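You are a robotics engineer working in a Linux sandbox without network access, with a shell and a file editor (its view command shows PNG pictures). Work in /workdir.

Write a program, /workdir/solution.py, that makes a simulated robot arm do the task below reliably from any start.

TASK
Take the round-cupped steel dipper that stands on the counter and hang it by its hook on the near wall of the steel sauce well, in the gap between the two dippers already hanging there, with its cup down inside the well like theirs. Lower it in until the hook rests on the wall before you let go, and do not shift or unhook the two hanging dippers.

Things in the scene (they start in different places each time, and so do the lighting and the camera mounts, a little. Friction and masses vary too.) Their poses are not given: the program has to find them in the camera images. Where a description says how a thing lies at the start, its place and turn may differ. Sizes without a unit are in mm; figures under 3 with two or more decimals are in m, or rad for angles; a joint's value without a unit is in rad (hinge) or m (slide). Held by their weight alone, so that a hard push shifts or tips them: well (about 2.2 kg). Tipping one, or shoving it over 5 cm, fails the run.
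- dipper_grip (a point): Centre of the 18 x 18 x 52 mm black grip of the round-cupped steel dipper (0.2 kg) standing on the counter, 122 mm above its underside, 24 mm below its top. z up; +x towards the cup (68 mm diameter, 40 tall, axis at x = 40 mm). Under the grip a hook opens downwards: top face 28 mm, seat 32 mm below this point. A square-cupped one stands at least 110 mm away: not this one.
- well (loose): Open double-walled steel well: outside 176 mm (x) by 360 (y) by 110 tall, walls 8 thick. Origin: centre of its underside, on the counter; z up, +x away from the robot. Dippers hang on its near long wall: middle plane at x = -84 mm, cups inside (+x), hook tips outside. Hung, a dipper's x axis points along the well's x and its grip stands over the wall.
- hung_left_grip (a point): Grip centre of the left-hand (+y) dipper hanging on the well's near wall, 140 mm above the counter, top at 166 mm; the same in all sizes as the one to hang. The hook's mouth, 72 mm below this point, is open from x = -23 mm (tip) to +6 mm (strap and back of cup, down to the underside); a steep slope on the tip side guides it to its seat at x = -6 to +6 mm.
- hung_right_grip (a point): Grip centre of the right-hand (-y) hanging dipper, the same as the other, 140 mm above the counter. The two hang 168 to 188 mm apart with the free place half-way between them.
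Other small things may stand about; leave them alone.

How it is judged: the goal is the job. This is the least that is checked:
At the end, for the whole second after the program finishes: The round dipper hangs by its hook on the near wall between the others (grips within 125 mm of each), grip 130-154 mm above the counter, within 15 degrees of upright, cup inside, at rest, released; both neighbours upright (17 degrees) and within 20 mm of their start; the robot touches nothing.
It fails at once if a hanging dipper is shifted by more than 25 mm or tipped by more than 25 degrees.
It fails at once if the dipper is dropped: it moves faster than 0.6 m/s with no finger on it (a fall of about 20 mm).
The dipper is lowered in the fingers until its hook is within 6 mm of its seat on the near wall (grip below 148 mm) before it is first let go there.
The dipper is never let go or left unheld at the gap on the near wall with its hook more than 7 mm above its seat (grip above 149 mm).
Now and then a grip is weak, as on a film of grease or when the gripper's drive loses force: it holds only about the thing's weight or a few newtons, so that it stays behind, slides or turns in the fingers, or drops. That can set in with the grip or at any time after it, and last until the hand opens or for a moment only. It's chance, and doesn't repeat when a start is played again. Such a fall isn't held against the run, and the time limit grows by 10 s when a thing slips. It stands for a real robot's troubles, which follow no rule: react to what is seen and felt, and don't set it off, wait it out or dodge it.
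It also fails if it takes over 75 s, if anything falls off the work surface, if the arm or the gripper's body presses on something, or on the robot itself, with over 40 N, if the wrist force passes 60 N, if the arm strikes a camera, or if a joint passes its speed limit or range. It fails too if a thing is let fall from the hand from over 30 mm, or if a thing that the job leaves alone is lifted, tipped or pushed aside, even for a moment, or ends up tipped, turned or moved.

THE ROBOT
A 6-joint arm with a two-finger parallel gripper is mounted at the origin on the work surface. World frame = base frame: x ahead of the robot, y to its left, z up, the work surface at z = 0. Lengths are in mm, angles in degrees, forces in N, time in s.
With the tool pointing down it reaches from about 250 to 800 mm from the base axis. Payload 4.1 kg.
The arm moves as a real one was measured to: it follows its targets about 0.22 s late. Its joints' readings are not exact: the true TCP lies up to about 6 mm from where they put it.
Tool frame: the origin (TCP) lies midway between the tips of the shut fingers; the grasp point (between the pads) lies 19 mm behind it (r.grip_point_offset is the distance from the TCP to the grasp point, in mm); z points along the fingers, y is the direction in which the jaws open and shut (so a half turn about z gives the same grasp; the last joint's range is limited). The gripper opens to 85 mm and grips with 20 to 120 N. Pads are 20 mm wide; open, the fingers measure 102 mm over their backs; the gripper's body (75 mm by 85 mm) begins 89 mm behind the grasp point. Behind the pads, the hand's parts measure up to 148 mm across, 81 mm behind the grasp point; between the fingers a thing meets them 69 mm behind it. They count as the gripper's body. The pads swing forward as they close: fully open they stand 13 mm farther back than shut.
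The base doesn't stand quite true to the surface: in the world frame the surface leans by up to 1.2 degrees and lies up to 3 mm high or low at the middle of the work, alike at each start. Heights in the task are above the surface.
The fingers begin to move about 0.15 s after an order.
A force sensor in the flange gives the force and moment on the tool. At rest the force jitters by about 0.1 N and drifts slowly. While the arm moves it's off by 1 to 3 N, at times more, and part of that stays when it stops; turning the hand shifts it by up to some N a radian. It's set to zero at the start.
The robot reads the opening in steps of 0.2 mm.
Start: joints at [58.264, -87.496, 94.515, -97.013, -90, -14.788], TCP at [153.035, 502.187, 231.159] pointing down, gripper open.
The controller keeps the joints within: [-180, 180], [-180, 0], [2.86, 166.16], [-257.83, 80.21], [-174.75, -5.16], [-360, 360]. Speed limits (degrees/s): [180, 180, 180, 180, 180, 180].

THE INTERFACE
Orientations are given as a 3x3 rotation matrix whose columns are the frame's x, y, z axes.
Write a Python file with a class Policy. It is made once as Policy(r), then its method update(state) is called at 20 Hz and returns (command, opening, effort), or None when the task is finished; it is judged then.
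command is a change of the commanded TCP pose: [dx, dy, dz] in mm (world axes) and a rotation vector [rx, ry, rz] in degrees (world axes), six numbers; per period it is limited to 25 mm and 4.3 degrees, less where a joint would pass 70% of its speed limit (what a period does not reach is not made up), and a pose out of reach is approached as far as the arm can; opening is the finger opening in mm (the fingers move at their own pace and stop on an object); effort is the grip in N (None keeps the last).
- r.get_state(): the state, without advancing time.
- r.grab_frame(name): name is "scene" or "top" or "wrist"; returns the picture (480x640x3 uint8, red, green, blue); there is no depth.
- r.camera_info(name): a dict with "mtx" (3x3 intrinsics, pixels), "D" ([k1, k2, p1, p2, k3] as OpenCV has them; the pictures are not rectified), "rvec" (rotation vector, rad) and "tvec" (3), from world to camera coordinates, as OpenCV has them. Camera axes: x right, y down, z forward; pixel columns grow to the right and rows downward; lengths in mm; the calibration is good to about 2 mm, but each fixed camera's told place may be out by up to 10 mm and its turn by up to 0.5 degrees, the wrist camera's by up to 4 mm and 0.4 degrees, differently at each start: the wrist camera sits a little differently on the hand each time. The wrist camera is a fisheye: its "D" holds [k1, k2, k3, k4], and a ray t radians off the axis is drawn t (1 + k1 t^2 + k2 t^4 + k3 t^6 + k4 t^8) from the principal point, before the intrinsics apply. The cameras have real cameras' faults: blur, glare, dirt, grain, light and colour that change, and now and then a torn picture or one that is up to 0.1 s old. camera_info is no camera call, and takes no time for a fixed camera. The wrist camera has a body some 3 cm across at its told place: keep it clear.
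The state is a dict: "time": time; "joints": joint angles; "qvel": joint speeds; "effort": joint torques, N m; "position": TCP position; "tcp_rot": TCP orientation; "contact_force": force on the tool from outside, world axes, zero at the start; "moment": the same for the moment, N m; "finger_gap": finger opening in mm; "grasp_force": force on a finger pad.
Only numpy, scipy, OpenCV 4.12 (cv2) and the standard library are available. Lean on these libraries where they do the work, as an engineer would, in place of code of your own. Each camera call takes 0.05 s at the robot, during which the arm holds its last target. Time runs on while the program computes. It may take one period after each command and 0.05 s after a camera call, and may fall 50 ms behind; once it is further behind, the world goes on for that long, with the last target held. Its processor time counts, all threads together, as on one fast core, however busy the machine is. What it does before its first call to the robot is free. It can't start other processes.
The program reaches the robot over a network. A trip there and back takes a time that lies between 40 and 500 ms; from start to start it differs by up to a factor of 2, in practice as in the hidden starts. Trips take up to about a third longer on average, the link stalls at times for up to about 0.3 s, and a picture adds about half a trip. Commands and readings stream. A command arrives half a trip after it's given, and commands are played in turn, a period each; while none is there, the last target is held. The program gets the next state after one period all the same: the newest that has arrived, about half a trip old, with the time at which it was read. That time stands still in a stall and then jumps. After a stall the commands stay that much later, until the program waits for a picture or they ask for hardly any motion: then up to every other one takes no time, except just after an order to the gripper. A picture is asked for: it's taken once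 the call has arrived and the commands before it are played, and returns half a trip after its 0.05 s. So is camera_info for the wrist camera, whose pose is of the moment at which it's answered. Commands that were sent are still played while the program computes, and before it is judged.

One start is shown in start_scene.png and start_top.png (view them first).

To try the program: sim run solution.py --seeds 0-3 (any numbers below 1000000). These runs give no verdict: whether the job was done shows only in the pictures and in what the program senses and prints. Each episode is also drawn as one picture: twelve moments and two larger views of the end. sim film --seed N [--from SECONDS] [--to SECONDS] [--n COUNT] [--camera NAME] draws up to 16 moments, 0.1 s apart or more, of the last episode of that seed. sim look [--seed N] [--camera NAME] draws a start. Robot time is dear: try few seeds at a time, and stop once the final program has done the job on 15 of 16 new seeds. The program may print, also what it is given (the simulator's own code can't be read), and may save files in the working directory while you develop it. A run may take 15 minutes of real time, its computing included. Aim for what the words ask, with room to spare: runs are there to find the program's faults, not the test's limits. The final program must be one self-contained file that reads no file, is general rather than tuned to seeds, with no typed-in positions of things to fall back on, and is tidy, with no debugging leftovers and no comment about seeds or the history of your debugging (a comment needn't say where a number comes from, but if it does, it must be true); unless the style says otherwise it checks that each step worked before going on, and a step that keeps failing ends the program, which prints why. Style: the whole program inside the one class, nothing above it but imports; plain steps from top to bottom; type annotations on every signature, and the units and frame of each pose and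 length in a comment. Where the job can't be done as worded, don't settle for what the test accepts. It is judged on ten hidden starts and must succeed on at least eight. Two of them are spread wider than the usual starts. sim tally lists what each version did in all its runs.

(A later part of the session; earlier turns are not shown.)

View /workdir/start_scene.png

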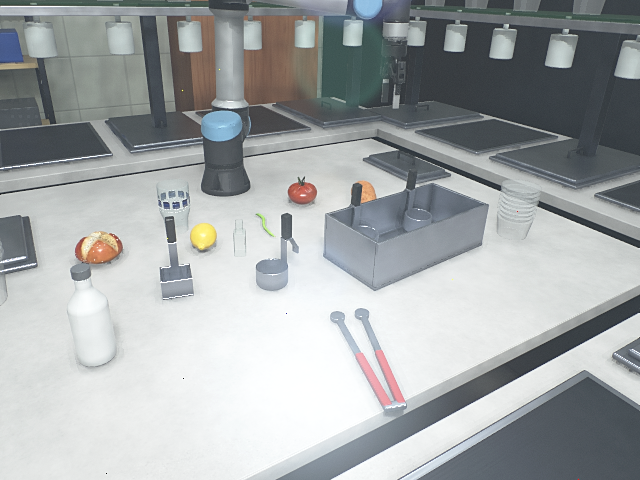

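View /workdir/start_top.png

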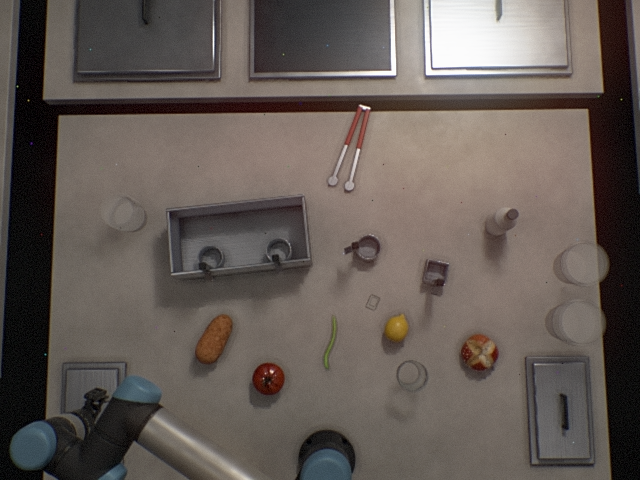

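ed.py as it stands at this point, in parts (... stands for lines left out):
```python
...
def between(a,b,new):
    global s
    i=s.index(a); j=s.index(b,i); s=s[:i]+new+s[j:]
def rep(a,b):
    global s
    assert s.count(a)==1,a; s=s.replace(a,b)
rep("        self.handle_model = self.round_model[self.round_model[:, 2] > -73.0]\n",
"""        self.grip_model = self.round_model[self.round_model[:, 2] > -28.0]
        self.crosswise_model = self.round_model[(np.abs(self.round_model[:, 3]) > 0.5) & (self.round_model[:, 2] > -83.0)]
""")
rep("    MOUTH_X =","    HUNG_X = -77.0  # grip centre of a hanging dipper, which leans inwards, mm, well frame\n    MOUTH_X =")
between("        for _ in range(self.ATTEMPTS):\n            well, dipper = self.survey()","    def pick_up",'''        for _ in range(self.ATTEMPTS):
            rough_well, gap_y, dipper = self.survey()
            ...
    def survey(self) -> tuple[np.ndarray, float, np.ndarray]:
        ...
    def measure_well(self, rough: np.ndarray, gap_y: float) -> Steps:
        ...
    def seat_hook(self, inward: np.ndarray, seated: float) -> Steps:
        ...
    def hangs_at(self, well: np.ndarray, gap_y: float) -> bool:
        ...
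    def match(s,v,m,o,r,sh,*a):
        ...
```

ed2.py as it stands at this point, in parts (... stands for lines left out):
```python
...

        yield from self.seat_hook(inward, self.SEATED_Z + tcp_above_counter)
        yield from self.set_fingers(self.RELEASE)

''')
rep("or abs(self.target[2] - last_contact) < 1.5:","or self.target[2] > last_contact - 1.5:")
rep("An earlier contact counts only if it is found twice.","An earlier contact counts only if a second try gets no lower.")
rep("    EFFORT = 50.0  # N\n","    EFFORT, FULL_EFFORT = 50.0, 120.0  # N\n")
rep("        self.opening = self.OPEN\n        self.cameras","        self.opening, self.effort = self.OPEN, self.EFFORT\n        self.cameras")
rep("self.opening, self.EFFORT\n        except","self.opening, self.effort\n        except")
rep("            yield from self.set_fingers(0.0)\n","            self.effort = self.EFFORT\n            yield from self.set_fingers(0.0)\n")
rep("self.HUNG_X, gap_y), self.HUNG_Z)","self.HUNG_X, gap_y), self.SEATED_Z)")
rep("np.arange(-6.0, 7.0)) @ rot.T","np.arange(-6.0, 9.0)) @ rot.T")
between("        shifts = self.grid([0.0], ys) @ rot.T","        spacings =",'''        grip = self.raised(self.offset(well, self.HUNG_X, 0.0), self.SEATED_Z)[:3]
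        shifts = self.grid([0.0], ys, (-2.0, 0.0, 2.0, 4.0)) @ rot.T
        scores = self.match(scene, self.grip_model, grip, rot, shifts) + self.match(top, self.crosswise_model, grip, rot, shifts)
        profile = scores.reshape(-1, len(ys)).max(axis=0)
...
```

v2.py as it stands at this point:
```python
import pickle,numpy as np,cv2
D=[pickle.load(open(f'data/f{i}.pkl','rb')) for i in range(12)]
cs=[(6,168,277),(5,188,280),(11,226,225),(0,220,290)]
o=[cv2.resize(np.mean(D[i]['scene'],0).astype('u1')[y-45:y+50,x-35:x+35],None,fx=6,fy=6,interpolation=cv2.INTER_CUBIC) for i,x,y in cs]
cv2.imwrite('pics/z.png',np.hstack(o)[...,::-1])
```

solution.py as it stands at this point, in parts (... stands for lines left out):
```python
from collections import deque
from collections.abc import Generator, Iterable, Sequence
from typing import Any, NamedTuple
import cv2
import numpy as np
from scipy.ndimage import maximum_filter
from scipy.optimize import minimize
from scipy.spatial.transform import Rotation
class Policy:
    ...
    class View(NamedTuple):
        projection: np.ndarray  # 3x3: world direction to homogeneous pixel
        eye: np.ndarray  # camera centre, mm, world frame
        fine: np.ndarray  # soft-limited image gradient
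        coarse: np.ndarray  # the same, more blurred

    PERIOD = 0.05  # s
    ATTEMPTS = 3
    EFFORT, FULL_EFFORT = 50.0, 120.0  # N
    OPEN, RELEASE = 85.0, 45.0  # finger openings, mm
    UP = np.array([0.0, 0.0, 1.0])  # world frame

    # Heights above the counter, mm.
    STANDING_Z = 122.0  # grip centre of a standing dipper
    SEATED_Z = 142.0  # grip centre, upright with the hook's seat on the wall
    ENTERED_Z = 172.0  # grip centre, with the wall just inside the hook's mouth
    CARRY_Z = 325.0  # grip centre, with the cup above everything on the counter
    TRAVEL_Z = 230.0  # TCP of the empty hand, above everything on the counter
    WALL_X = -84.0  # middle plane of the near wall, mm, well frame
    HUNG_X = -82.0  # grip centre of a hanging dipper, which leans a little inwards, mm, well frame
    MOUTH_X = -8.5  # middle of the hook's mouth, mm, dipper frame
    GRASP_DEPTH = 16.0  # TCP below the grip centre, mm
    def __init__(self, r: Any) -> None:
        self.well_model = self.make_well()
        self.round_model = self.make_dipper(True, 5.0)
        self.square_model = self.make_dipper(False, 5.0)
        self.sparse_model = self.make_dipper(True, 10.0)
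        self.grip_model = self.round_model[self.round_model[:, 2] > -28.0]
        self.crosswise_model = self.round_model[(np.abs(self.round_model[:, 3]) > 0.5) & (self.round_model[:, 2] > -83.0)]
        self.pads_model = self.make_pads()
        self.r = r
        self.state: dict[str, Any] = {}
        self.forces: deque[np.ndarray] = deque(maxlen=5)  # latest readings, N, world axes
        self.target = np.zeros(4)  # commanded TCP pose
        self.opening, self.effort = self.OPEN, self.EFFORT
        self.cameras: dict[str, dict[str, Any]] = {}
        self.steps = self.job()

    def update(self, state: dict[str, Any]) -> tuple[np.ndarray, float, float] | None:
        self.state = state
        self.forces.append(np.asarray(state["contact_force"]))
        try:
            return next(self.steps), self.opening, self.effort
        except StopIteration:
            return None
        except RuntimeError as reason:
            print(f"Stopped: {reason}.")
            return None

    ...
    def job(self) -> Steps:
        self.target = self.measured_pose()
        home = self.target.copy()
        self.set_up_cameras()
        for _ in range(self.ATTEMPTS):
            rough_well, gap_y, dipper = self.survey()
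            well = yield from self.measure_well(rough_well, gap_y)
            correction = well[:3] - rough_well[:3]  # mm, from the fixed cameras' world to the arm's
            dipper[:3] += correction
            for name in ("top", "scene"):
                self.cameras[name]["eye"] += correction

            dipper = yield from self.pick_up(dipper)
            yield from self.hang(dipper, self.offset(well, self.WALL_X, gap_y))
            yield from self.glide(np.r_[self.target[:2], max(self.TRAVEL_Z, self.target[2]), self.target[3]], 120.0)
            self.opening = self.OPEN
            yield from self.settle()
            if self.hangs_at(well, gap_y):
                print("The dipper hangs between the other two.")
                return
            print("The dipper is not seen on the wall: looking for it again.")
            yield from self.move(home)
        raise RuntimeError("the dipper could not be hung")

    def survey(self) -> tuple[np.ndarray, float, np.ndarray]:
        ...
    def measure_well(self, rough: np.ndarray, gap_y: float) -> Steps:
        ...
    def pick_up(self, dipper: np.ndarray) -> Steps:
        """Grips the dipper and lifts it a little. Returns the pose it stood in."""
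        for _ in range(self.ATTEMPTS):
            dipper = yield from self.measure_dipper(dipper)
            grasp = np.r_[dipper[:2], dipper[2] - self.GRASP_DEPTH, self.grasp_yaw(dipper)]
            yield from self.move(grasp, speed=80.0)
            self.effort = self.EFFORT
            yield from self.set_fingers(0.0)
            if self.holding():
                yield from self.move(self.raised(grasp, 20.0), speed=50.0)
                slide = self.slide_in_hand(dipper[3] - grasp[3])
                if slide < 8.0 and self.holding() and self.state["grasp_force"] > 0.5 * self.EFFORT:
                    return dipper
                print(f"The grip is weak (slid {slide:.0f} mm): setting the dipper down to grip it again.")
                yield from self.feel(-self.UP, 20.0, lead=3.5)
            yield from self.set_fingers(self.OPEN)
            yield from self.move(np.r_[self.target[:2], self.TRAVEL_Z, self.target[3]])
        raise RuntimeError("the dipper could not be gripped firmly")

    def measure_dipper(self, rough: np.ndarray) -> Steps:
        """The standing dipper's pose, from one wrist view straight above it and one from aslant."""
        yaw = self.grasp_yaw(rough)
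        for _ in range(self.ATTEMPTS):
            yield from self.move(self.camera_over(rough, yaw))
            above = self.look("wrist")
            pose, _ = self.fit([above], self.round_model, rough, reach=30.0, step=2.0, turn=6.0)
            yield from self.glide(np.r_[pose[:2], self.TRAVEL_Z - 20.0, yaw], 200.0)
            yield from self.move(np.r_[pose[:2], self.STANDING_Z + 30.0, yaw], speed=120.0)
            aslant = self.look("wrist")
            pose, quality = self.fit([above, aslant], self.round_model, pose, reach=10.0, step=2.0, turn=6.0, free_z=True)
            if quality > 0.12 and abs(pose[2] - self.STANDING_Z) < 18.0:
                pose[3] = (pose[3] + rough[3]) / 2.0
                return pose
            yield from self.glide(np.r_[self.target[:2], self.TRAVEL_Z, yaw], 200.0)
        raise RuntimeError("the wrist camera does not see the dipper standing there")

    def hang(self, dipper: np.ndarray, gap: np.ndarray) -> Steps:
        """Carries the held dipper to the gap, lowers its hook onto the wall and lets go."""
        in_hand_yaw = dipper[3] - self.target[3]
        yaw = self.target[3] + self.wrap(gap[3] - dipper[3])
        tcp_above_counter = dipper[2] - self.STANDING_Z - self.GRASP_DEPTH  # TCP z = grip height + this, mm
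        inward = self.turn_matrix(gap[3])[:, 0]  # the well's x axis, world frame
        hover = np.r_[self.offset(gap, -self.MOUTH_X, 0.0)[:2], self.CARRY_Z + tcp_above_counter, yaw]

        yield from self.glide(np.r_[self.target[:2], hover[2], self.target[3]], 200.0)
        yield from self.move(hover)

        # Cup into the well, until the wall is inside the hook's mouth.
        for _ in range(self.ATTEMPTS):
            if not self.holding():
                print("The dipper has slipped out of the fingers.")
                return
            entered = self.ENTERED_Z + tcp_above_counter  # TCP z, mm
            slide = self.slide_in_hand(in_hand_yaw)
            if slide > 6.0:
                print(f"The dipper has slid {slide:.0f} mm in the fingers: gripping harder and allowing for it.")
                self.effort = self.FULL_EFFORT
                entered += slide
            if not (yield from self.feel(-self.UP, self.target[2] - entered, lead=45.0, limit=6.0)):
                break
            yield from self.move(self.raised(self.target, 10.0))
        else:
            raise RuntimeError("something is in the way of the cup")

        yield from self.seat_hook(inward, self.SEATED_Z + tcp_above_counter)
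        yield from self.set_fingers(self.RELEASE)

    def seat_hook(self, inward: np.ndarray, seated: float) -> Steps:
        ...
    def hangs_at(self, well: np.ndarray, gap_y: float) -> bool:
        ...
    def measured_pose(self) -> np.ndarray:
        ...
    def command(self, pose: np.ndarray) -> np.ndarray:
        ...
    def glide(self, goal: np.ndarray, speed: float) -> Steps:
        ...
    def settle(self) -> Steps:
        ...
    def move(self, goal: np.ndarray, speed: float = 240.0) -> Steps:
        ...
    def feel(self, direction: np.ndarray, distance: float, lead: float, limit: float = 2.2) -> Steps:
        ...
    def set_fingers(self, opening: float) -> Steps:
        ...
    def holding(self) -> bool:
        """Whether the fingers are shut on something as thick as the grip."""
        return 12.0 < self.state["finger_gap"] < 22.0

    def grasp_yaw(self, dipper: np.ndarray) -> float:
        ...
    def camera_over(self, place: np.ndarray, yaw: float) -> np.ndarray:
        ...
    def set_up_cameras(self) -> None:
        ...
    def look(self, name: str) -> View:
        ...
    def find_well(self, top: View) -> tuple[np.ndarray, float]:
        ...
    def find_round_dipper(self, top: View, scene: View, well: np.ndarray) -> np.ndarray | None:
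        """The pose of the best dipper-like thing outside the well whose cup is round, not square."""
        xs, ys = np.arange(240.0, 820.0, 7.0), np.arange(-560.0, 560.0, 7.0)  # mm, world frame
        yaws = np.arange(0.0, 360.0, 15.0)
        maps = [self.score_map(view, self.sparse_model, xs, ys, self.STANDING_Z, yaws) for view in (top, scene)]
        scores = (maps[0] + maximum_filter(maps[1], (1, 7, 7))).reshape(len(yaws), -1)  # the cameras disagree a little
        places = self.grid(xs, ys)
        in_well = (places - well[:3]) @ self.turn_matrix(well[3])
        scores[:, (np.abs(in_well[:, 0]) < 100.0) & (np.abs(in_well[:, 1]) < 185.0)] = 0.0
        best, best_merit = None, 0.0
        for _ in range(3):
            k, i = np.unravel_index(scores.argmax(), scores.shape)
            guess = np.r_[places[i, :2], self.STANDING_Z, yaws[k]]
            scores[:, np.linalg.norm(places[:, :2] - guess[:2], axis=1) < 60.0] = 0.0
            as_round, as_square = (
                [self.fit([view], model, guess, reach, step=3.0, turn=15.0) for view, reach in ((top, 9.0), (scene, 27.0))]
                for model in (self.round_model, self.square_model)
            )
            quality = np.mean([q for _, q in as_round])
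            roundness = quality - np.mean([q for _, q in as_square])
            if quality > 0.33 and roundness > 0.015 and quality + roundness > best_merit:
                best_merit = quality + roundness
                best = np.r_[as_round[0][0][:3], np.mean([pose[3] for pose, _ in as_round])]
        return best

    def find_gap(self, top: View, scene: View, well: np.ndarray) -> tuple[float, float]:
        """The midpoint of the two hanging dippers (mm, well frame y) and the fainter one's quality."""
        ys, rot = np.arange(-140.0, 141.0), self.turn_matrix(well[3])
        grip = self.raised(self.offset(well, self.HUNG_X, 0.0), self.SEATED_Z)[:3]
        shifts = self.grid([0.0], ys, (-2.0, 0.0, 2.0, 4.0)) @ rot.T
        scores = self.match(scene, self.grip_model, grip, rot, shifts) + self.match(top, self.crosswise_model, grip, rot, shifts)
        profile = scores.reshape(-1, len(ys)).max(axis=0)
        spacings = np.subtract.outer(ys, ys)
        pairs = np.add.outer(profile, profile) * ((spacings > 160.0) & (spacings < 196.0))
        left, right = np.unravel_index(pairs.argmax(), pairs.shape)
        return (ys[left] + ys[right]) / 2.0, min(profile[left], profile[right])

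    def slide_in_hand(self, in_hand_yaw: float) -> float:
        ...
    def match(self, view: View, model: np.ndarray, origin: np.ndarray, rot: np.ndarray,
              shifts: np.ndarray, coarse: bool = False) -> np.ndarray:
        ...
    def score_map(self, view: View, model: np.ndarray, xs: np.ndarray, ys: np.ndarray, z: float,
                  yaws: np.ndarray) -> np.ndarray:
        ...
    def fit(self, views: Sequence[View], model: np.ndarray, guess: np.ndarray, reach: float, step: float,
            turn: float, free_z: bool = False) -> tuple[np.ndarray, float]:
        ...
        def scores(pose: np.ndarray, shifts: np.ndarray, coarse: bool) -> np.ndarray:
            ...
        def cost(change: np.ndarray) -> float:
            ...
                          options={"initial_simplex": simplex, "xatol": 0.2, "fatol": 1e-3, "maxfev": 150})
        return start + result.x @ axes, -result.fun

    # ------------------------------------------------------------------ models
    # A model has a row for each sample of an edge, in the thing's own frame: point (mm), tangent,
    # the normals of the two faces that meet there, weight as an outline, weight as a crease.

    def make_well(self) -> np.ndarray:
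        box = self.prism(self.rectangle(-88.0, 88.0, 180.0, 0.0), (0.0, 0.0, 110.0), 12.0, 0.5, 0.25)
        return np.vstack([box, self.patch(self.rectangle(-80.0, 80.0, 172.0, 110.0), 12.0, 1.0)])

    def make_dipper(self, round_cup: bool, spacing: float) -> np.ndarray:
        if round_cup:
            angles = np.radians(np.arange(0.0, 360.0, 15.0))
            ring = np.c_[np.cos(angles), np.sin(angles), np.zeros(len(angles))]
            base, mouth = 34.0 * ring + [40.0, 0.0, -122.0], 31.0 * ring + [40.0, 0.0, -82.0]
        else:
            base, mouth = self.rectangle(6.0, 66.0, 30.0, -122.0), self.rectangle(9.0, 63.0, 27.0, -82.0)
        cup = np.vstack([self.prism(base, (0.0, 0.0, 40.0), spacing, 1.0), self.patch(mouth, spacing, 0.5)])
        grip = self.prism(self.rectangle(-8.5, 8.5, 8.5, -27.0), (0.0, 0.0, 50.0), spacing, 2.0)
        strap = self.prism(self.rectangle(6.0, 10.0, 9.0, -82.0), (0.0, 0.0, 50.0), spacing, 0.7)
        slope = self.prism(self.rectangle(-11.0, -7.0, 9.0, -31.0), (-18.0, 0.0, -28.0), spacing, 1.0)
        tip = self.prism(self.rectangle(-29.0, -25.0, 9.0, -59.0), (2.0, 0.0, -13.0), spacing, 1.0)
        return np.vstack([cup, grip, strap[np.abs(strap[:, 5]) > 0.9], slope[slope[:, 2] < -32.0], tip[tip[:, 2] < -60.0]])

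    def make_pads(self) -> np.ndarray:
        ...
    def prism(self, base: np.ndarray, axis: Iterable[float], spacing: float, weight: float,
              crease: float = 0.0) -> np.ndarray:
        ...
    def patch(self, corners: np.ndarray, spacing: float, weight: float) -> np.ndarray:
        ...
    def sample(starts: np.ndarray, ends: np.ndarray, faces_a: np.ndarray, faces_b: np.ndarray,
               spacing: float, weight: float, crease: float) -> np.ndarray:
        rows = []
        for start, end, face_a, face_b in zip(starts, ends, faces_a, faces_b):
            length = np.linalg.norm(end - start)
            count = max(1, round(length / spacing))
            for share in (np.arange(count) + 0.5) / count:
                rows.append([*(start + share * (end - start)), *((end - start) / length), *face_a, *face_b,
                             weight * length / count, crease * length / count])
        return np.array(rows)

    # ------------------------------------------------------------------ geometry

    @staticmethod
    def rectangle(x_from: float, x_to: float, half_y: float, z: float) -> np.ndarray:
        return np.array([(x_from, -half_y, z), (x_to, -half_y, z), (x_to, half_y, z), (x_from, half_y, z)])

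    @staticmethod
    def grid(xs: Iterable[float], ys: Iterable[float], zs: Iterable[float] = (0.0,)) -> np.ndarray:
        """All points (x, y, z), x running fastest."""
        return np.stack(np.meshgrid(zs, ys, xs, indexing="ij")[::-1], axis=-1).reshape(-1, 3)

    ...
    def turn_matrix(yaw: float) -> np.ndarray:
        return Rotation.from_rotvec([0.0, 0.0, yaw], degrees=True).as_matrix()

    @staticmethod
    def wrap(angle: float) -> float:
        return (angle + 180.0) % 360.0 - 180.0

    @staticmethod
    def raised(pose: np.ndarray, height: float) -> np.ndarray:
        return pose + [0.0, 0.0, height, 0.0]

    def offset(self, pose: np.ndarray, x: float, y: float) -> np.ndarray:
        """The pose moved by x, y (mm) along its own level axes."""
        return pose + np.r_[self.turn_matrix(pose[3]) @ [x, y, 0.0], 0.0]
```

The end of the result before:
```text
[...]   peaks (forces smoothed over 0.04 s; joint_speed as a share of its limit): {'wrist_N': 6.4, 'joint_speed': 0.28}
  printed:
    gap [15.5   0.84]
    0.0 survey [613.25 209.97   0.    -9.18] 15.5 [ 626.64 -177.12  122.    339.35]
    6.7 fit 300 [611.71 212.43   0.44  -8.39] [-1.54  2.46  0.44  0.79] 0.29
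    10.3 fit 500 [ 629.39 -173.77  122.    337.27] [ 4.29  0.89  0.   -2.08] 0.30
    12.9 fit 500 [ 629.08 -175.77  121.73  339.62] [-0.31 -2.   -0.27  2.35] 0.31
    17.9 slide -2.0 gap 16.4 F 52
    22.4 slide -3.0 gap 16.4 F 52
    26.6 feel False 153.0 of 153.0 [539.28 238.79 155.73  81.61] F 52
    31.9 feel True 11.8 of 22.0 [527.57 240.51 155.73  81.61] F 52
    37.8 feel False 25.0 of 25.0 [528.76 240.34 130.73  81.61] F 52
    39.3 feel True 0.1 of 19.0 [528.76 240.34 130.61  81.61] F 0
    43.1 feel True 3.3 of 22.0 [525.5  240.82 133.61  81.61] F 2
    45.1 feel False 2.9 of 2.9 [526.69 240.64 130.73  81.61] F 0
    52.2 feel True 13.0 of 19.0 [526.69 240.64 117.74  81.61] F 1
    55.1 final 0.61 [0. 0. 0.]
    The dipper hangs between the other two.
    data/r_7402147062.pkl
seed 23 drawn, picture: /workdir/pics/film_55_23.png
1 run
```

```bash
cd /workdir; python3 -c "
import pickle,numpy as np
np.set_printoptions(precision=2,suppress=True)
i,s,l=pickle.load(open('data/r_7267173801.pkl','rb'))
for st,t in l:
    if 21.7<st['time']<23.6: print(round(st['time'],2),st['position'][2].round(1),st['finger_gap'],round(st['grasp_force']),st['contact_force'])
"; sim film --seed 22 --from 21.8 --to 24 --n 8 --camera wrist
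```

```text
21.71 313.5 15.129999999999999 52 [ 0.23 -0.5  -2.1 ]
21.75 313.5 15.129999999999999 52 [ 0.29 -0.87 -1.98]
21.78 313.5 15.129999999999999 52 [ 0.5  -0.95 -2.26]
21.85 313.5 15.129999999999999 52 [ 0.17 -1.04 -2.43]
21.9 313.5 15.129999999999999 52 [ 0.43 -0.68 -2.23]
22.43 313.5 15.129999999999999 52 [ 0.41 -0.85 -2.65]
22.48 313.5 15.129999999999999 52 [ 0.02 -0.55 -2.69]
22.52 313.5 15.129999999999999 52 [ 0.53 -0.76 -2.3 ]
22.56 313.5 15.129999999999999 52 [ 0.4  -0.73 -2.23]
22.62 313.5 15.129999999999999 52 [ 0.18 -0.75 -2.23]
22.68 313.5 11.036 126 [ 0.56 -0.55 -2.59]
22.73 313.5 11.036 125 [ 0.31 -0.86 -2.41]
22.78 313.3 11.036 125 [ 0.37 -0.96 -2.32]
22.81 313.2 11.036 125 [ 0.07 -0.68 -1.93]
22.88 312.1 11.036 125 [ 0.03 -0.63 -1.3 ]
22.93 311.0 11.036 125 [ 0.02 -0.62 -1.74]
22.97 309.7 11.036 125 [ 0.13 -0.89 -1.7 ]
23.02 307.0 11.036 125 [ 0.67 -0.55 -1.88]
23.06 305.3 11.036 125 [ 0.6  -0.99 -2.45]
23.12 302.4 11.748 114 [ 0.22 -0.24 -2.85]
23.18 300.9 18.334 5 [ 0.28 -0.73 -2.37]
23.22 300.3 24.564 0 [-0.09 -0.48  0.32]
23.27 299.7 32.04 0 [-0.09 -0.39  0.62]
23.32 299.2 40.762 0 [ 0.3  -0.35  0.57]
23.38 298.9 44.856 0 [-0.08 -0.25  0.51]
23.43 298.7 45.034 0 [-0.15  0.11  0.56]
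23.48 298.6 45.034 0 [ 0.04 -0.31  0.34]
23.52 298.6 45.034 0 [-0.3  -0.45  0.58]
23.57 298.5 45.034 0 [-0.09 -0.33  0.53]
picture: /workdir/pics/part_0_22.png
```

```bash
cd /workdir; cat > ed4.py <<'E'
exec(open('ed.py').read().split('rep("        self.handle_model')[0])
rep("    EFFORT, FULL_EFFORT = 50.0, 120.0  # N\n","    EFFORT = 50.0  # N\n")
rep("self.opening, self.effort = self.OPEN, self.EFFORT\n","self.opening = self.OPEN\n")
rep("self.opening, self.effort\n","self.opening, self.EFFORT\n")
rep("            self.effort = self.EFFORT\n","")
rep("                self.effort = self.FULL_EFFORT\n","")
rep("gripping harder and allowing","allowing")
rep('''        """Whether the fingers are shut on something as thick as the grip."""
        return 12.0 < self.state["finger_gap"] < 22.0''','''        """Whether the shut fingers have something between them."""
        return self.state["finger_gap"] > 5.0''')
rep("            if self.holding():\n                yield from self.move(self.raised(grasp",'''            if self.holding() and self.state["finger_gap"] < 22.0:  # square on the grip's faces\n                yield from self.move(self.raised(grasp''')
rep('''            pose, quality = self.fit([above, aslant], self.round_model, pose, reach=10.0, step=2.0, turn=6.0, free_z=True)''','''            pose, quality = self.fit([above, aslant], self.round_model, pose, reach=10.0, step=2.0, turn=6.0,
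                                     free_z=True)''')
rep('''        scores = self.match(scene, self.grip_model, grip, rot, shifts) + self.match(top, self.crosswise_model, grip, rot, shifts)''','''        scores = self.match(scene, self.grip_model, grip, rot, shifts)
        scores += self.match(top, self.crosswise_model, grip, rot, shifts)''')
rep('''                [self.fit([view], model, guess, reach, step=3.0, turn=15.0) for view, reach in ((top, 9.0), (scene, 27.0))]''','''                [self.fit([top], model, guess, reach=9.0, step=3.0, turn=15.0),
                 self.fit([scene], model, guess, reach=27.0, step=3.0, turn=15.0)]''')
rep('''        return np.vstack([cup, grip, strap[np.abs(strap[:, 5]) > 0.9], slope[slope[:, 2] < -32.0], tip[tip[:, 2] < -60.0]])''','''        strap, slope, tip = strap[np.abs(strap[:, 5]) > 0.9], slope[slope[:, 2] < -32.0], tip[tip[:, 2] < -60.0]
        return np.vstack([cup, grip, strap, slope, tip])  # without the edges where the parts join''')
rep('''        self.crosswise_model = self.round_model[(np.abs(self.round_model[:, 3]) > 0.5) & (self.round_model[:, 2] > -83.0)]''','''        crosswise = np.abs(self.round_model[:, 3]) > 0.5  # edges that cannot be mistaken for the wall's
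        self.crosswise_model = self.round_model[crosswise & (self.round_model[:, 2] > -83.0)]''')
rep('''    def make_well(self) -> np.ndarray:
''','''    def make_well(self) -> np.ndarray:
        """The outside of the box and its dark opening (mm, well frame)."""
''')
rep('''spacing: float) -> np.ndarray:
        if round_cup:''','''spacing: float) -> np.ndarray:
        """Cup, grip, strap and hook (mm, from the grip centre), sampled every spacing mm."""
        if round_cup:''')
rep('''               spacing: float, weight: float, crease: float) -> np.ndarray:
''','''               spacing: float, weight: float, crease: float) -> np.ndarray:
        """Model rows every spacing mm along straight edges."""
''')
rep('''z: float) -> np.ndarray:
        return np.array([(x_from''','''z: float) -> np.ndarray:
        """The corners of a level rectangle (mm), anticlockwise."""
        return np.array([(x_from''')
rep('''height: float) -> np.ndarray:
''','''height: float) -> np.ndarray:
        """The pose moved up by height (mm)."""
''')
rep('''"""Carries the held dipper to the gap, lowers its hook onto the wall and lets go."""''','''"""Carries the held dipper from the pose it stood in to the gap (a pose on the wall's middle
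        plane), lowers its hook onto the wall and lets go."""''')
rep("        in_hand_yaw = dipper[3] - self.target[3]\n        yaw = self.target[3] + self.wrap(gap[3] - dipper[3])\n","        in_hand_yaw = dipper[3] - self.target[3]  # degrees, from the tool's yaw\n        yaw = self.target[3] + self.wrap(gap[3] - dipper[3])  # of the tool at the wall\n")
rep("        home = self.target.copy()\n","        home = self.target.copy()  # TCP pose that leaves the fixed cameras' view free\n")
open('solution.py','w').write(s)
E
python3 ed4.py; awk 'length>120{print FILENAME": "FNR": "length}' solution.py; (cat solution.py devtail.py; echo "MODE='C'"; cat inj.py) > inject_C.py; sim run inject_C.py --seeds 22; sed -n 50,245p solution.py
```

```text
seed 22: ran (44.55 s, 1.1 s of it while the program computed)
  peaks (forces smoothed over 0.04 s; joint_speed as a share of its limit): {'wrist_N': 24.59, 'joint_speed': 0.56}
  printed:
    gap [25.    0.81]
    0.0 survey [639.22 136.43   0.     3.2 ] 25.0 [ 539.97 -376.01  122.    169.  ]
    5.8 fit 300 [643.15 137.2   -2.54   3.96] [ 3.93  0.77 -2.54  0.76] 0.27
    10.8 fit 500 [ 548.37 -371.57  122.    173.96] [4.46 3.67 0.   4.96] 0.31
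    13.1 fit 500 [ 547.72 -369.97  123.79  174.71] [-0.65  1.59  1.79  0.75] 0.31
    16.8 slide 17.0 gap 15.5 F 51
    22.3 slide 15.0 gap 15.5 F 51
    The dipper has slid 15 mm in the fingers: allowing for it.
    25.2 feel False 138.0 of 138.0 [ 566.11  156.92  172.79 -266.04] F 51
    29.0 feel True 10.8 of 22.0 [ 555.37  156.18  172.79 -266.04] F 51
    35.5 feel True 32.4 of 40.0 [ 556.57  156.26  140.35 -266.04] F 52
    38.0 feel True 1.4 of 22.0 [ 555.15  156.16  143.35 -266.04] F 51
    40.3 feel True 3.0 of 10.6 [ 556.35  156.25  140.34 -266.04] F 52
    42.6 final 0.69 [0. 2. 4.]
    The dipper hangs between the other two.
    data/r_7573981843.pkl
seed 22 drawn, picture: /workdir/pics/film_56_22.png
1 run
    def __init__(self, r: Any) -> None:
        self.well_model = self.make_well()
        self.round_model = self.make_dipper(True, 5.0)
        self.square_model = self.make_dipper(False, 5.0)
        self.sparse_model = self.make_dipper(True, 10.0)
        self.grip_model = self.round_model[self.round_model[:, 2] > -28.0]
        crosswise = np.abs(self.round_model[:, 3]) > 0.5  # edges that cannot be mistaken for the wall's
        self.crosswise_model = self.round_model[crosswise & (self.round_model[:, 2] > -83.0)]
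        self.pads_model = self.make_pads()
        self.r = r
        self.state: dict[str, Any] = {}
        self.forces: deque[np.ndarray] = deque(maxlen=5)  # latest readings, N, world axes
        self.target = np.zeros(4)  # commanded TCP pose
        self.opening = self.OPEN
        self.cameras: dict[str, dict[str, Any]] = {}
        self.steps = self.job()

    def update(self, state: dict[str, Any]) -> tuple[np.ndarray, float, float] | None:
        self.state = state
        self.forces.append(np.asarray(state["contact_force"]))
        try:
            return next(self.steps), self.opening, self.EFFORT
        except StopIteration:
            return None
        except RuntimeError as reason:
            print(f"Stopped: {reason}.")
            return None

    # ------------------------------------------------------------------ the job

    def job(self) -> Steps:
        self.target = self.measured_pose()
        home = self.target.copy()  # TCP pose that leaves the fixed cameras' view free
        self.set_up_cameras()
        for _ in range(self.ATTEMPTS):
            rough_well, gap_y, dipper = self.survey()
            well = yield from self.measure_well(rough_well, gap_y)
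            correction = well[:3] - rough_well[:3]  # mm, from the fixed cameras' world to the arm's
            dipper[:3] += correction
            for name in ("top", "scene"):
                self.cameras[name]["eye"] += correction

            dipper = yield from self.pick_up(dipper)
            yield from self.hang(dipper, self.offset(well, self.WALL_X, gap_y))
            yield from self.glide(np.r_[self.target[:2], max(self.TRAVEL_Z, self.target[2]), self.target[3]], 120.0)
            self.opening = self.OPEN
            yield from self.settle()
            if self.hangs_at(well, gap_y):
                print("The dipper hangs between the other two.")
                return
            print("The dipper is not seen on the wall: looking for it again.")
            yield from self.move(home)
        raise RuntimeError("the dipper could not be hung")

    def survey(self) -> tuple[np.ndarray, float, np.ndarray]:
        """From the fixed cameras: the well's rough pose, the middle of the gap (mm, along the
        well's y axis) and the round dipper's rough pose."""
        for _ in range(self.ATTEMPTS):
            top, scene = self.look("top"), self.look("scene")
            well, quality = self.find_well(top)
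            if quality < 0.22:
                problem = "the well is not seen"
                continue
            in_scene, _ = self.fit([scene], self.well_model, well, reach=52.0, step=4.0, turn=2.0, free_z=True)
            self.cameras["scene"]["eye"] += well[:3] - in_scene[:3]  # now both cameras agree on the well
            scene = scene._replace(eye=self.cameras["scene"]["eye"])
            gap_y, quality = self.find_gap(top, scene, well)
            if quality < 0.3:
                problem = "the two hanging dippers are not seen"
                continue
            dipper = self.find_round_dipper(top, scene, well)
            if dipper is not None:
                return well, gap_y, dipper
            problem = "no round dipper is seen standing on the counter"
        raise RuntimeError(problem)

    def measure_well(self, rough: np.ndarray, gap_y: float) -> Steps:
        """The well's pose, from a wrist view straight down on the gap."""
        yield from self.move(self.camera_over(self.offset(rough, self.WALL_X, gap_y), rough[3] + 90.0))
        for _ in range(self.ATTEMPTS):
            view = self.look("wrist")
            well, quality = self.fit([view], self.well_model, rough, reach=36.0, step=3.0, turn=3.0, free_z=True)
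            if quality > 0.14:
                return np.r_[well[:2], 0.0, well[3]]
        raise RuntimeError("the wrist camera does not see the well")

    def pick_up(self, dipper: np.ndarray) -> Steps:
        """Grips the dipper and lifts it a little. Returns the pose it stood in."""
        for _ in range(self.ATTEMPTS):
            dipper = yield from self.measure_dipper(dipper)
            grasp = np.r_[dipper[:2], dipper[2] - self.GRASP_DEPTH, self.grasp_yaw(dipper)]
            yield from self.move(grasp, speed=80.0)
            yield from self.set_fingers(0.0)
            if self.holding() and self.state["finger_gap"] < 22.0:  # square on the grip's faces
                yield from self.move(self.raised(grasp, 20.0), speed=50.0)
                slide = self.slide_in_hand(dipper[3] - grasp[3])
                if slide < 8.0 and self.holding() and self.state["grasp_force"] > 0.5 * self.EFFORT:
                    return dipper
                print(f"The grip is weak (slid {slide:.0f} mm): setting the dipper down to grip it again.")
                yield from self.feel(-self.UP, 20.0, lead=3.5)
            yield from self.set_fingers(self.OPEN)
            yield from self.move(np.r_[self.target[:2], self.TRAVEL_Z, self.target[3]])
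        raise RuntimeError("the dipper could not be gripped firmly")

    def measure_dipper(self, rough: np.ndarray) -> Steps:
        """The standing dipper's pose, from one wrist view straight above it and one from aslant."""
        yaw = self.grasp_yaw(rough)
        for _ in range(self.ATTEMPTS):
            yield from self.move(self.camera_over(rough, yaw))
            above = self.look("wrist")
            pose, _ = self.fit([above], self.round_model, rough, reach=30.0, step=2.0, turn=6.0)
            yield from self.glide(np.r_[pose[:2], self.TRAVEL_Z - 20.0, yaw], 200.0)
            yield from self.move(np.r_[pose[:2], self.STANDING_Z + 30.0, yaw], speed=120.0)
            aslant = self.look("wrist")
            pose, quality = self.fit([above, aslant], self.round_model, pose, reach=10.0, step=2.0, turn=6.0,
                                     free_z=True)
            if quality > 0.12 and abs(pose[2] - self.STANDING_Z) < 18.0:
                pose[3] = (pose[3] + rough[3]) / 2.0
                return pose
            yield from self.glide(np.r_[self.target[:2], self.TRAVEL_Z, yaw], 200.0)
        raise RuntimeError("the wrist camera does not see the dipper standing there")

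    def hang(self, dipper: np.ndarray, gap: np.ndarray) -> Steps:
        """Carries the held dipper from the pose it stood in to the gap (a pose on the wall's middle
        plane), lowers its hook onto the wall and lets go."""
        in_hand_yaw = dipper[3] - self.target[3]  # degrees, from the tool's yaw
        yaw = self.target[3] + self.wrap(gap[3] - dipper[3])  # of the tool at the wall
        tcp_above_counter = dipper[2] - self.STANDING_Z - self.GRASP_DEPTH  # TCP z = grip height + this, mm
        inward = self.turn_matrix(gap[3])[:, 0]  # the well's x axis, world frame
        hover = np.r_[self.offset(gap, -self.MOUTH_X, 0.0)[:2], self.CARRY_Z + tcp_above_counter, yaw]

        yield from self.glide(np.r_[self.target[:2], hover[2], self.target[3]], 200.0)
        yield from self.move(hover)

        # Cup into the well, until the wall is inside the hook's mouth.
        for _ in range(self.ATTEMPTS):
            if not self.holding():
                print("The dipper has slipped out of the fingers.")
                return
            entered = self.ENTERED_Z + tcp_above_counter  # TCP z, mm
            slide = self.slide_in_hand(in_hand_yaw)
            if slide > 6.0:
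                print(f"The dipper has slid {slide:.0f} mm in the fingers: allowing for it.")
                entered += slide
            if not (yield from self.feel(-self.UP, self.target[2] - entered, lead=45.0, limit=6.0)):
                break
            yield from self.move(self.raised(self.target, 10.0))
        else:
            raise RuntimeError("something is in the way of the cup")

        yield from self.seat_hook(inward, self.SEATED_Z + tcp_above_counter)
        yield from self.set_fingers(self.RELEASE)

    def seat_hook(self, inward: np.ndarray, seated: float) -> Steps:
        """Lowers the hook until its seat rests on the wall, which is expected with the TCP at
        world z = seated (mm). An earlier contact counts only if a second try gets no lower."""
        last_contact = np.inf  # TCP z, mm
        for _ in range(self.ATTEMPTS + 1):
            # Strap against the wall, then just clear of it: the seat is now over the wall.
            touched = yield from self.feel(-inward, 22.0, lead=2.2)
            if not self.holding():
                return
            if not touched:
                raise RuntimeError("the wall was not felt behind the strap")
            yield from self.move(self.target + np.r_[1.2 * inward, 0.0])

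            # Down, the last stretch most gently. A weak grip lets the fingers slide on past the contact.
            if not (yield from self.feel(-self.UP, self.target[2] - seated - 5.0, lead=4.0)):
                yield from self.feel(-self.UP, self.target[2] - seated + 14.0, lead=1.8)
            if self.target[2] < seated + 3.0 or self.target[2] > last_contact - 1.5:
                return
            last_contact = self.target[2]
            yield from self.move(self.raised(self.target, 3.0))
        raise RuntimeError("the hook does not come to rest on the wall")

    def hangs_at(self, well: np.ndarray, gap_y: float) -> bool:
        """Whether the scene camera shows a grip at hanging height in the gap (mm, well frame y)."""
        grip = self.raised(self.offset(well, self.HUNG_X, gap_y), self.SEATED_Z)
        rot = self.turn_matrix(well[3])
        shifts = self.grid([0.0], np.arange(-20.0, 21.0), np.arange(-6.0, 9.0)) @ rot.T
        return any(self.match(self.look("scene"), self.grip_model, grip[:3], rot, shifts).max() > 0.4 for _ in range(2))

    # ------------------------------------------------------------------ arm and fingers

    def measured_pose(self) -> np.ndarray:
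        """The TCP pose as read, its yaw within half a turn of the commanded one."""
        rot = self.state["tcp_rot"]
        yaw = np.degrees(np.arctan2(rot[1][0], rot[0][0]))
        return np.r_[self.state["position"], self.target[3] + self.wrap(yaw - self.target[3])]

    def command(self, pose: np.ndarray) -> np.ndarray:
        """The command that makes this pose the TCP's target."""
        change = pose - self.target
        self.target = pose.copy()
        return np.r_[change[:3], 0.0, 0.0, change[3]]
```

```bash
cd /workdir; cat > ed5.py <<'E'
exec(open('ed.py').read().split('rep("        self.handle_model')[0])
rep("OPEN, RELEASE = 85.0, 45.0  # finger openings, mm","OPEN, AJAR = 85.0, 50.0  # finger openings, mm; ajar keeps the hand slim near other things")
rep("self.set_fingers(self.RELEASE)","self.set_fingers(self.AJAR)")
rep("self.set_fingers(self.OPEN)","self.set_fingers(self.AJAR)")
rep("            yield from self.glide(np.r_[pose[:2], self.TRAVEL_Z - 20.0","            self.opening = self.AJAR\n            yield from self.glide(np.r_[pose[:2], self.TRAVEL_Z - 20.0")
rep("quality > 0.12 and","quality > 0.15 and")
rep("tcp_above_counter = dipper[2] - self.STANDING_Z - self.GRASP_DEPTH  # TCP z = grip height + this, mm","tcp_above_counter = dipper[2] - self.STANDING_Z - self.GRASP_DEPTH  # mm; world TCP z less the grip's height")
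s=s.replace("tcp_above_counter","tcp_offset")
open('solution.py','w').write(s)
E
python3 ed5.py; sim run solution.py --seeds 200-207
```

```text
seed 200: ran (43.72 s, 1.05 s of it while the program computed)
  peaks (forces smoothed over 0.04 s; joint_speed as a share of its limit): {'wrist_N': 14.53, 'joint_speed': 0.4}
  printed:
    The dipper hangs between the other two.
seed 201: ran (37.02 s, 0.93 s of it while the program computed)
  peaks (forces smoothed over 0.04 s; joint_speed as a share of its limit): {'wrist_N': 11.89, 'joint_speed': 0.33}
  printed:
    The dipper hangs between the other two.
seed 202: ran (50.32 s, 1.02 s of it while the program computed)
  peaks (forces smoothed over 0.04 s; joint_speed as a share of its limit): {'wrist_N': 18.83, 'joint_speed': 0.55}
  printed:
    The dipper hangs between the other two.
seed 203: ran (42.36 s, 0.89 s of it while the program computed)
  peaks (forces smoothed over 0.04 s; joint_speed as a share of its limit): {'wrist_N': 6.38, 'joint_speed': 0.39}
  printed:
    The dipper hangs between the other two.
seed 204: ran (53.5 s, 0.81 s of it while the program computed)
  peaks (forces smoothed over 0.04 s; joint_speed as a share of its limit): {'wrist_N': 12.68, 'joint_speed': 0.3}
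  printed:
    The grip is weak (slid 18 mm): setting the dipper down to grip it again.
    The dipper hangs between the other two.
seed 205: ran (45.55 s, 1.07 s of it while the program computed)
  peaks (forces smoothed over 0.04 s; joint_speed as a share of its limit): {'wrist_N': 14.87, 'joint_speed': 0.33}
  printed:
    The dipper hangs between the other two.
seed 206: ran (46.94 s, 0.95 s of it while the program computed)
  peaks (forces smoothed over 0.04 s; joint_speed as a share of its limit): {'wrist_N': 16.98, 'joint_speed': 0.56}
  printed:
    The dipper hangs between the other two.
seed 207: ran (43.93 s, 0.97 s of it while the program computed)
  peaks (forces smoothed over 0.04 s; joint_speed as a share of its limit): {'wrist_N': 19.15, 'joint_speed': 0.35}
  printed:
    The dipper hangs between the other two.
seed 200 drawn, picture: /workdir/pics/film_64_200.png
seed 201 drawn, picture: /workdir/pics/film_64_201.png
seed 202 drawn, picture: /workdir/pics/film_64_202.png
seed 203 drawn, picture: /workdir/pics/film_64_203.png
seed 204 drawn, picture: /workdir/pics/film_64_204.png
seed 205 drawn, picture: /workdir/pics/film_64_205.png
seed 206 drawn, picture: /workdir/pics/film_64_206.png
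seed 207 drawn, picture: /workdir/pics/film_64_207.png
8 run
```

```bash
cd /workdir; sim run solution.py --seeds 208-215
```

View /workdir/pics/film_64_204.png

```text
seed 208: ran (41.2 s, 0.77 s of it while the program computed)
  peaks (forces smoothed over 0.04 s; joint_speed as a share of its limit): {'wrist_N': 17.74, 'joint_speed': 0.32}
  printed:
    The dipper hangs between the other two.
seed 209: ran (45.65 s, 0.72 s of it while the program computed)
  peaks (forces smoothed over 0.04 s; joint_speed as a share of its limit): {'wrist_N': 12.58, 'joint_speed': 0.36}
  printed:
    The dipper hangs between the other two.
seed 210: ran (39.02 s, 0.86 s of it while the program computed)
  peaks (forces smoothed over 0.04 s; joint_speed as a share of its limit): {'wrist_N': 5.78, 'joint_speed': 0.53}
  printed:
    The dipper hangs between the other two.
seed 211: ran (48.01 s, 0.78 s of it while the program computed)
  peaks (forces smoothed over 0.04 s; joint_speed as a share of its limit): {'wrist_N': 12.17, 'joint_speed': 0.31}
  printed:
    The grip is weak (slid 20 mm): setting the dipper down to grip it again.
    The dipper hangs between the other two.
seed 212: ran (45.02 s, 1.0 s of it while the program computed)
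  peaks (forces smoothed over 0.04 s; joint_speed as a share of its limit): {'wrist_N': 16.12, 'joint_speed': 0.39}
  printed:
    The dipper hangs between the other two.
seed 213: ran (46.83 s, 0.86 s of it while the program computed)
  peaks (forces smoothed over 0.04 s; joint_speed as a share of its limit): {'wrist_N': 13.91, 'joint_speed': 0.56}
  printed:
    The dipper hangs between the other two.
seed 214: ran (40.72 s, 1.01 s of it while the program computed)
  peaks (forces smoothed over 0.04 s; joint_speed as a share of its limit): {'wrist_N': 17.24, 'joint_speed': 0.39}
  printed:
    The dipper hangs between the other two.
seed 215: ran (40.23 s, 1.0 s of it while the program computed)
  peaks (forces smoothed over 0.04 s; joint_speed as a share of its limit): {'wrist_N': 17.08, 'joint_speed': 0.36}
  printed:
    The dipper hangs between the other two.
seed 208 drawn, picture: /workdir/pics/film_72_208.png
seed 209 drawn, picture: /workdir/pics/film_72_209.png
seed 210 drawn, picture: /workdir/pics/film_72_210.png
seed 211 drawn, picture: /workdir/pics/film_72_211.png
seed 212 drawn, picture: /workdir/pics/film_72_212.png
seed 213 drawn, picture: /workdir/pics/film_72_213.png
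seed 214 drawn, picture: /workdir/pics/film_72_214.png
seed 215 drawn, picture: /workdir/pics/film_72_215.png
8 run
```

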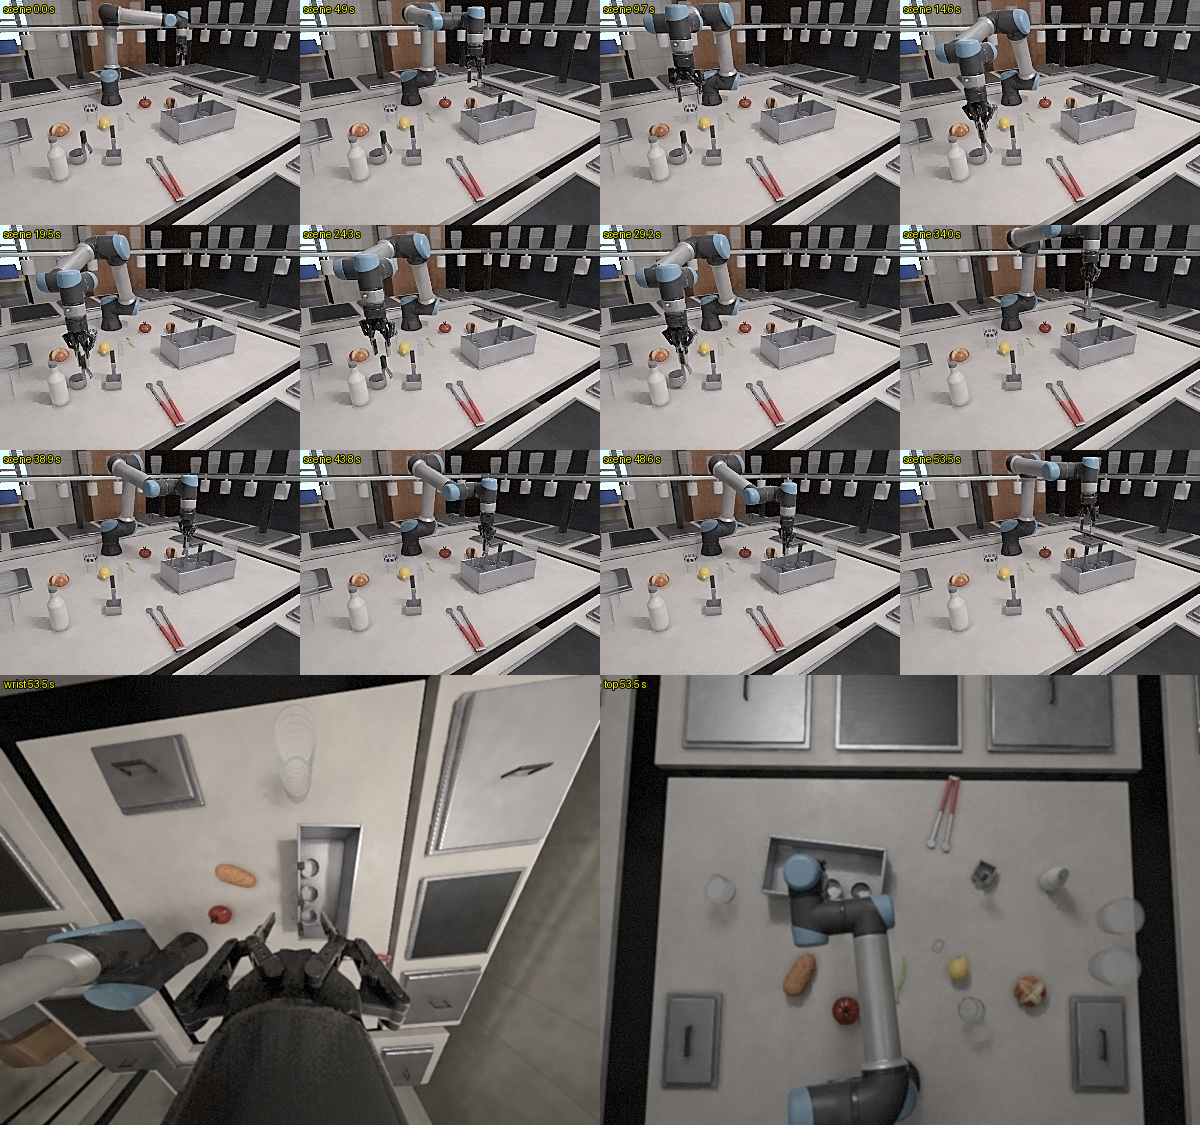

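```bash
cd /workdir; python3 -c "
import cv2,glob,numpy as np
o=[]
for s in range(200,216):
    im=cv2.imread(glob.glob(f'pics/film_*_{s}.png')[0])
    a=cv2.resize(im[75:185,30:260],(345,165),interpolation=cv2.INTER_CUBIC); b=cv2.resize(im[525:635,930:1160],(345,165),interpolation=cv2.INTER_CUBIC)
    w=cv2.resize(im[805:965,240:360],(165,330//1),interpolation=cv2.INTER_CUBIC)
    t=np.hstack([np.vstack([a,b]),w]); cv2.putText(t,str(s),(3,18),0,.6,(0,0,255),2); o.append(t)
cv2.imwrite('pics/z.png',np.vstack([np.hstack(o[k:k+4]) for k in range(0,16,4)]))"; sim film --seed 210 --from 32 --to 36.5 --n 12 --camera scene; sim film --seed 203 --from 35 --to 39.5 --n 12 --camera scene; sim tally
```

View /workdir/pics/z.png

```text
picture: /workdir/pics/part_1_210.png
picture: /workdir/pics/part_2_203.png
version 1, collect.py: 12 runs, on seeds 0-11; peak wrist force 0 N, highest fall 0 mm, largest shift of a thing to be left alone 0 mm
version 2, ex.py: 3 runs, on seeds 0-2; peak wrist force 37 N, highest fall 0 mm, largest shift of a thing to be left alone 2 mm
version 3, dev.py: 4 runs, on seeds 3-6; peak wrist force 14 N, highest fall 0 mm, largest shift of a thing to be left alone 1 mm
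version 4, dev.py: 8 runs, on seeds 7-14; peak wrist force 19 N, highest fall 0 mm, largest shift of a thing to be left alone 1 mm
version 5, collect.py: 24 runs, on seeds 100-123; peak wrist force 0 N, highest fall 0 mm, largest shift of a thing to be left alone 0 mm
version 6, inject_A.py: 1 runs, on seeds 20; peak wrist force 16 N, highest fall 0 mm, largest shift of a thing to be left alone 1 mm
version 7, inject_B.py: 1 runs, on seeds 21; peak wrist force 19 N, highest fall 0 mm, largest shift of a thing to be left alone 1 mm
version 8, inject_C.py: 1 runs, on seeds 22; peak wrist force 4 N, highest fall 130 mm, largest shift of a thing to be left alone 0 mm
version 9, inject_D.py: 1 runs, on seeds 23; peak wrist force 6 N, highest fall 3 mm, largest shift of a thing to be left alone 1 mm
version 10, inject_C.py: 1 runs, on seeds 22; peak wrist force 25 N, highest fall 0 mm, largest shift of a thing to be left alone 1 mm
version 11, solution.py as it stands: 16 runs, on seeds 200-215; peak wrist force 19 N, highest fall 0 mm, largest shift of a thing to be left alone 1 mm
```

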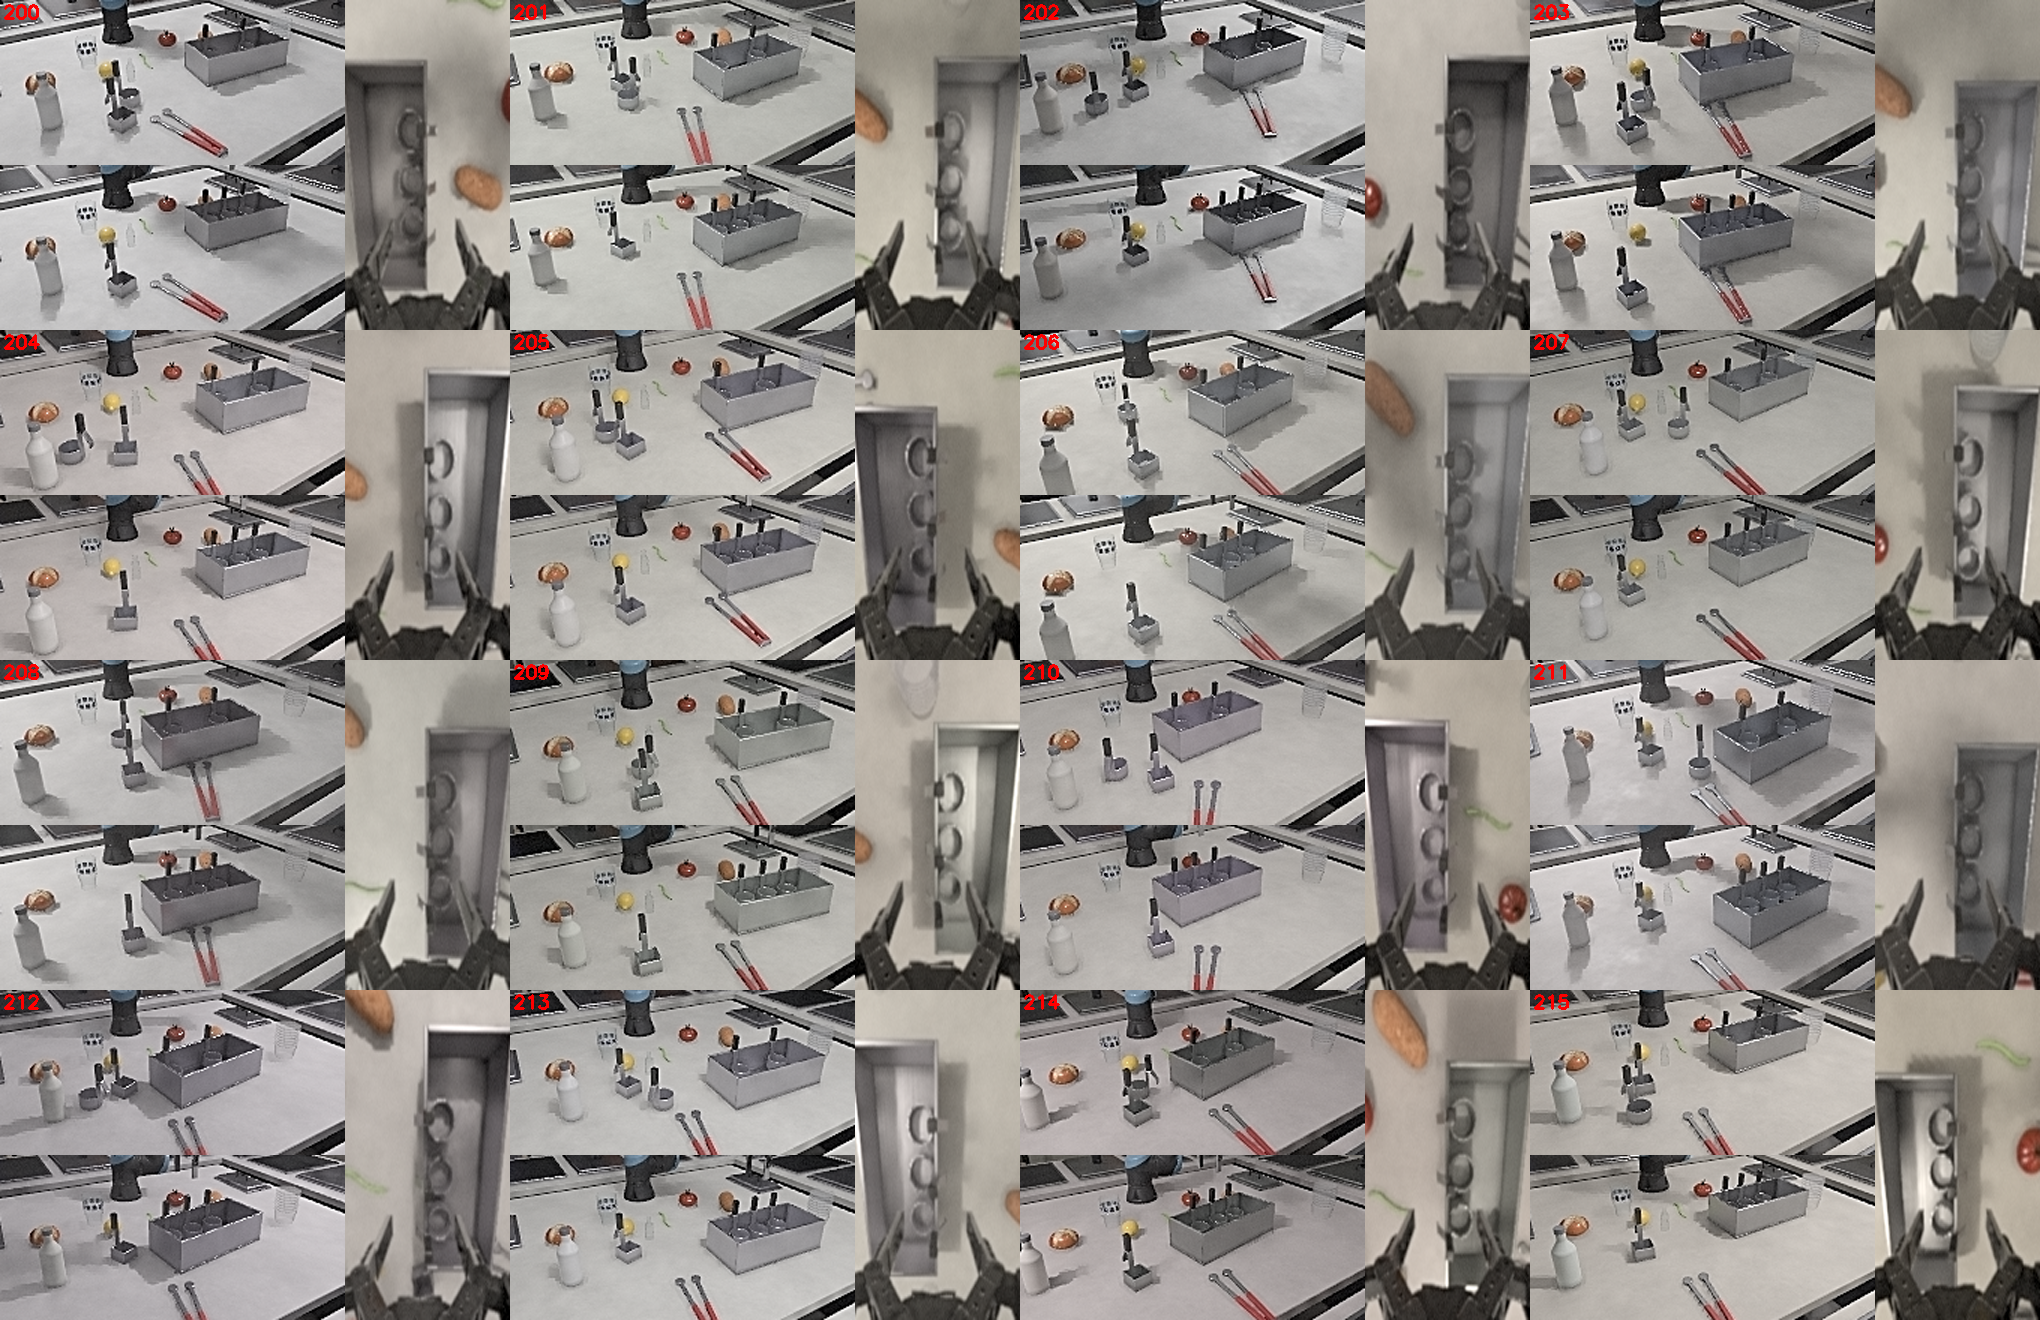

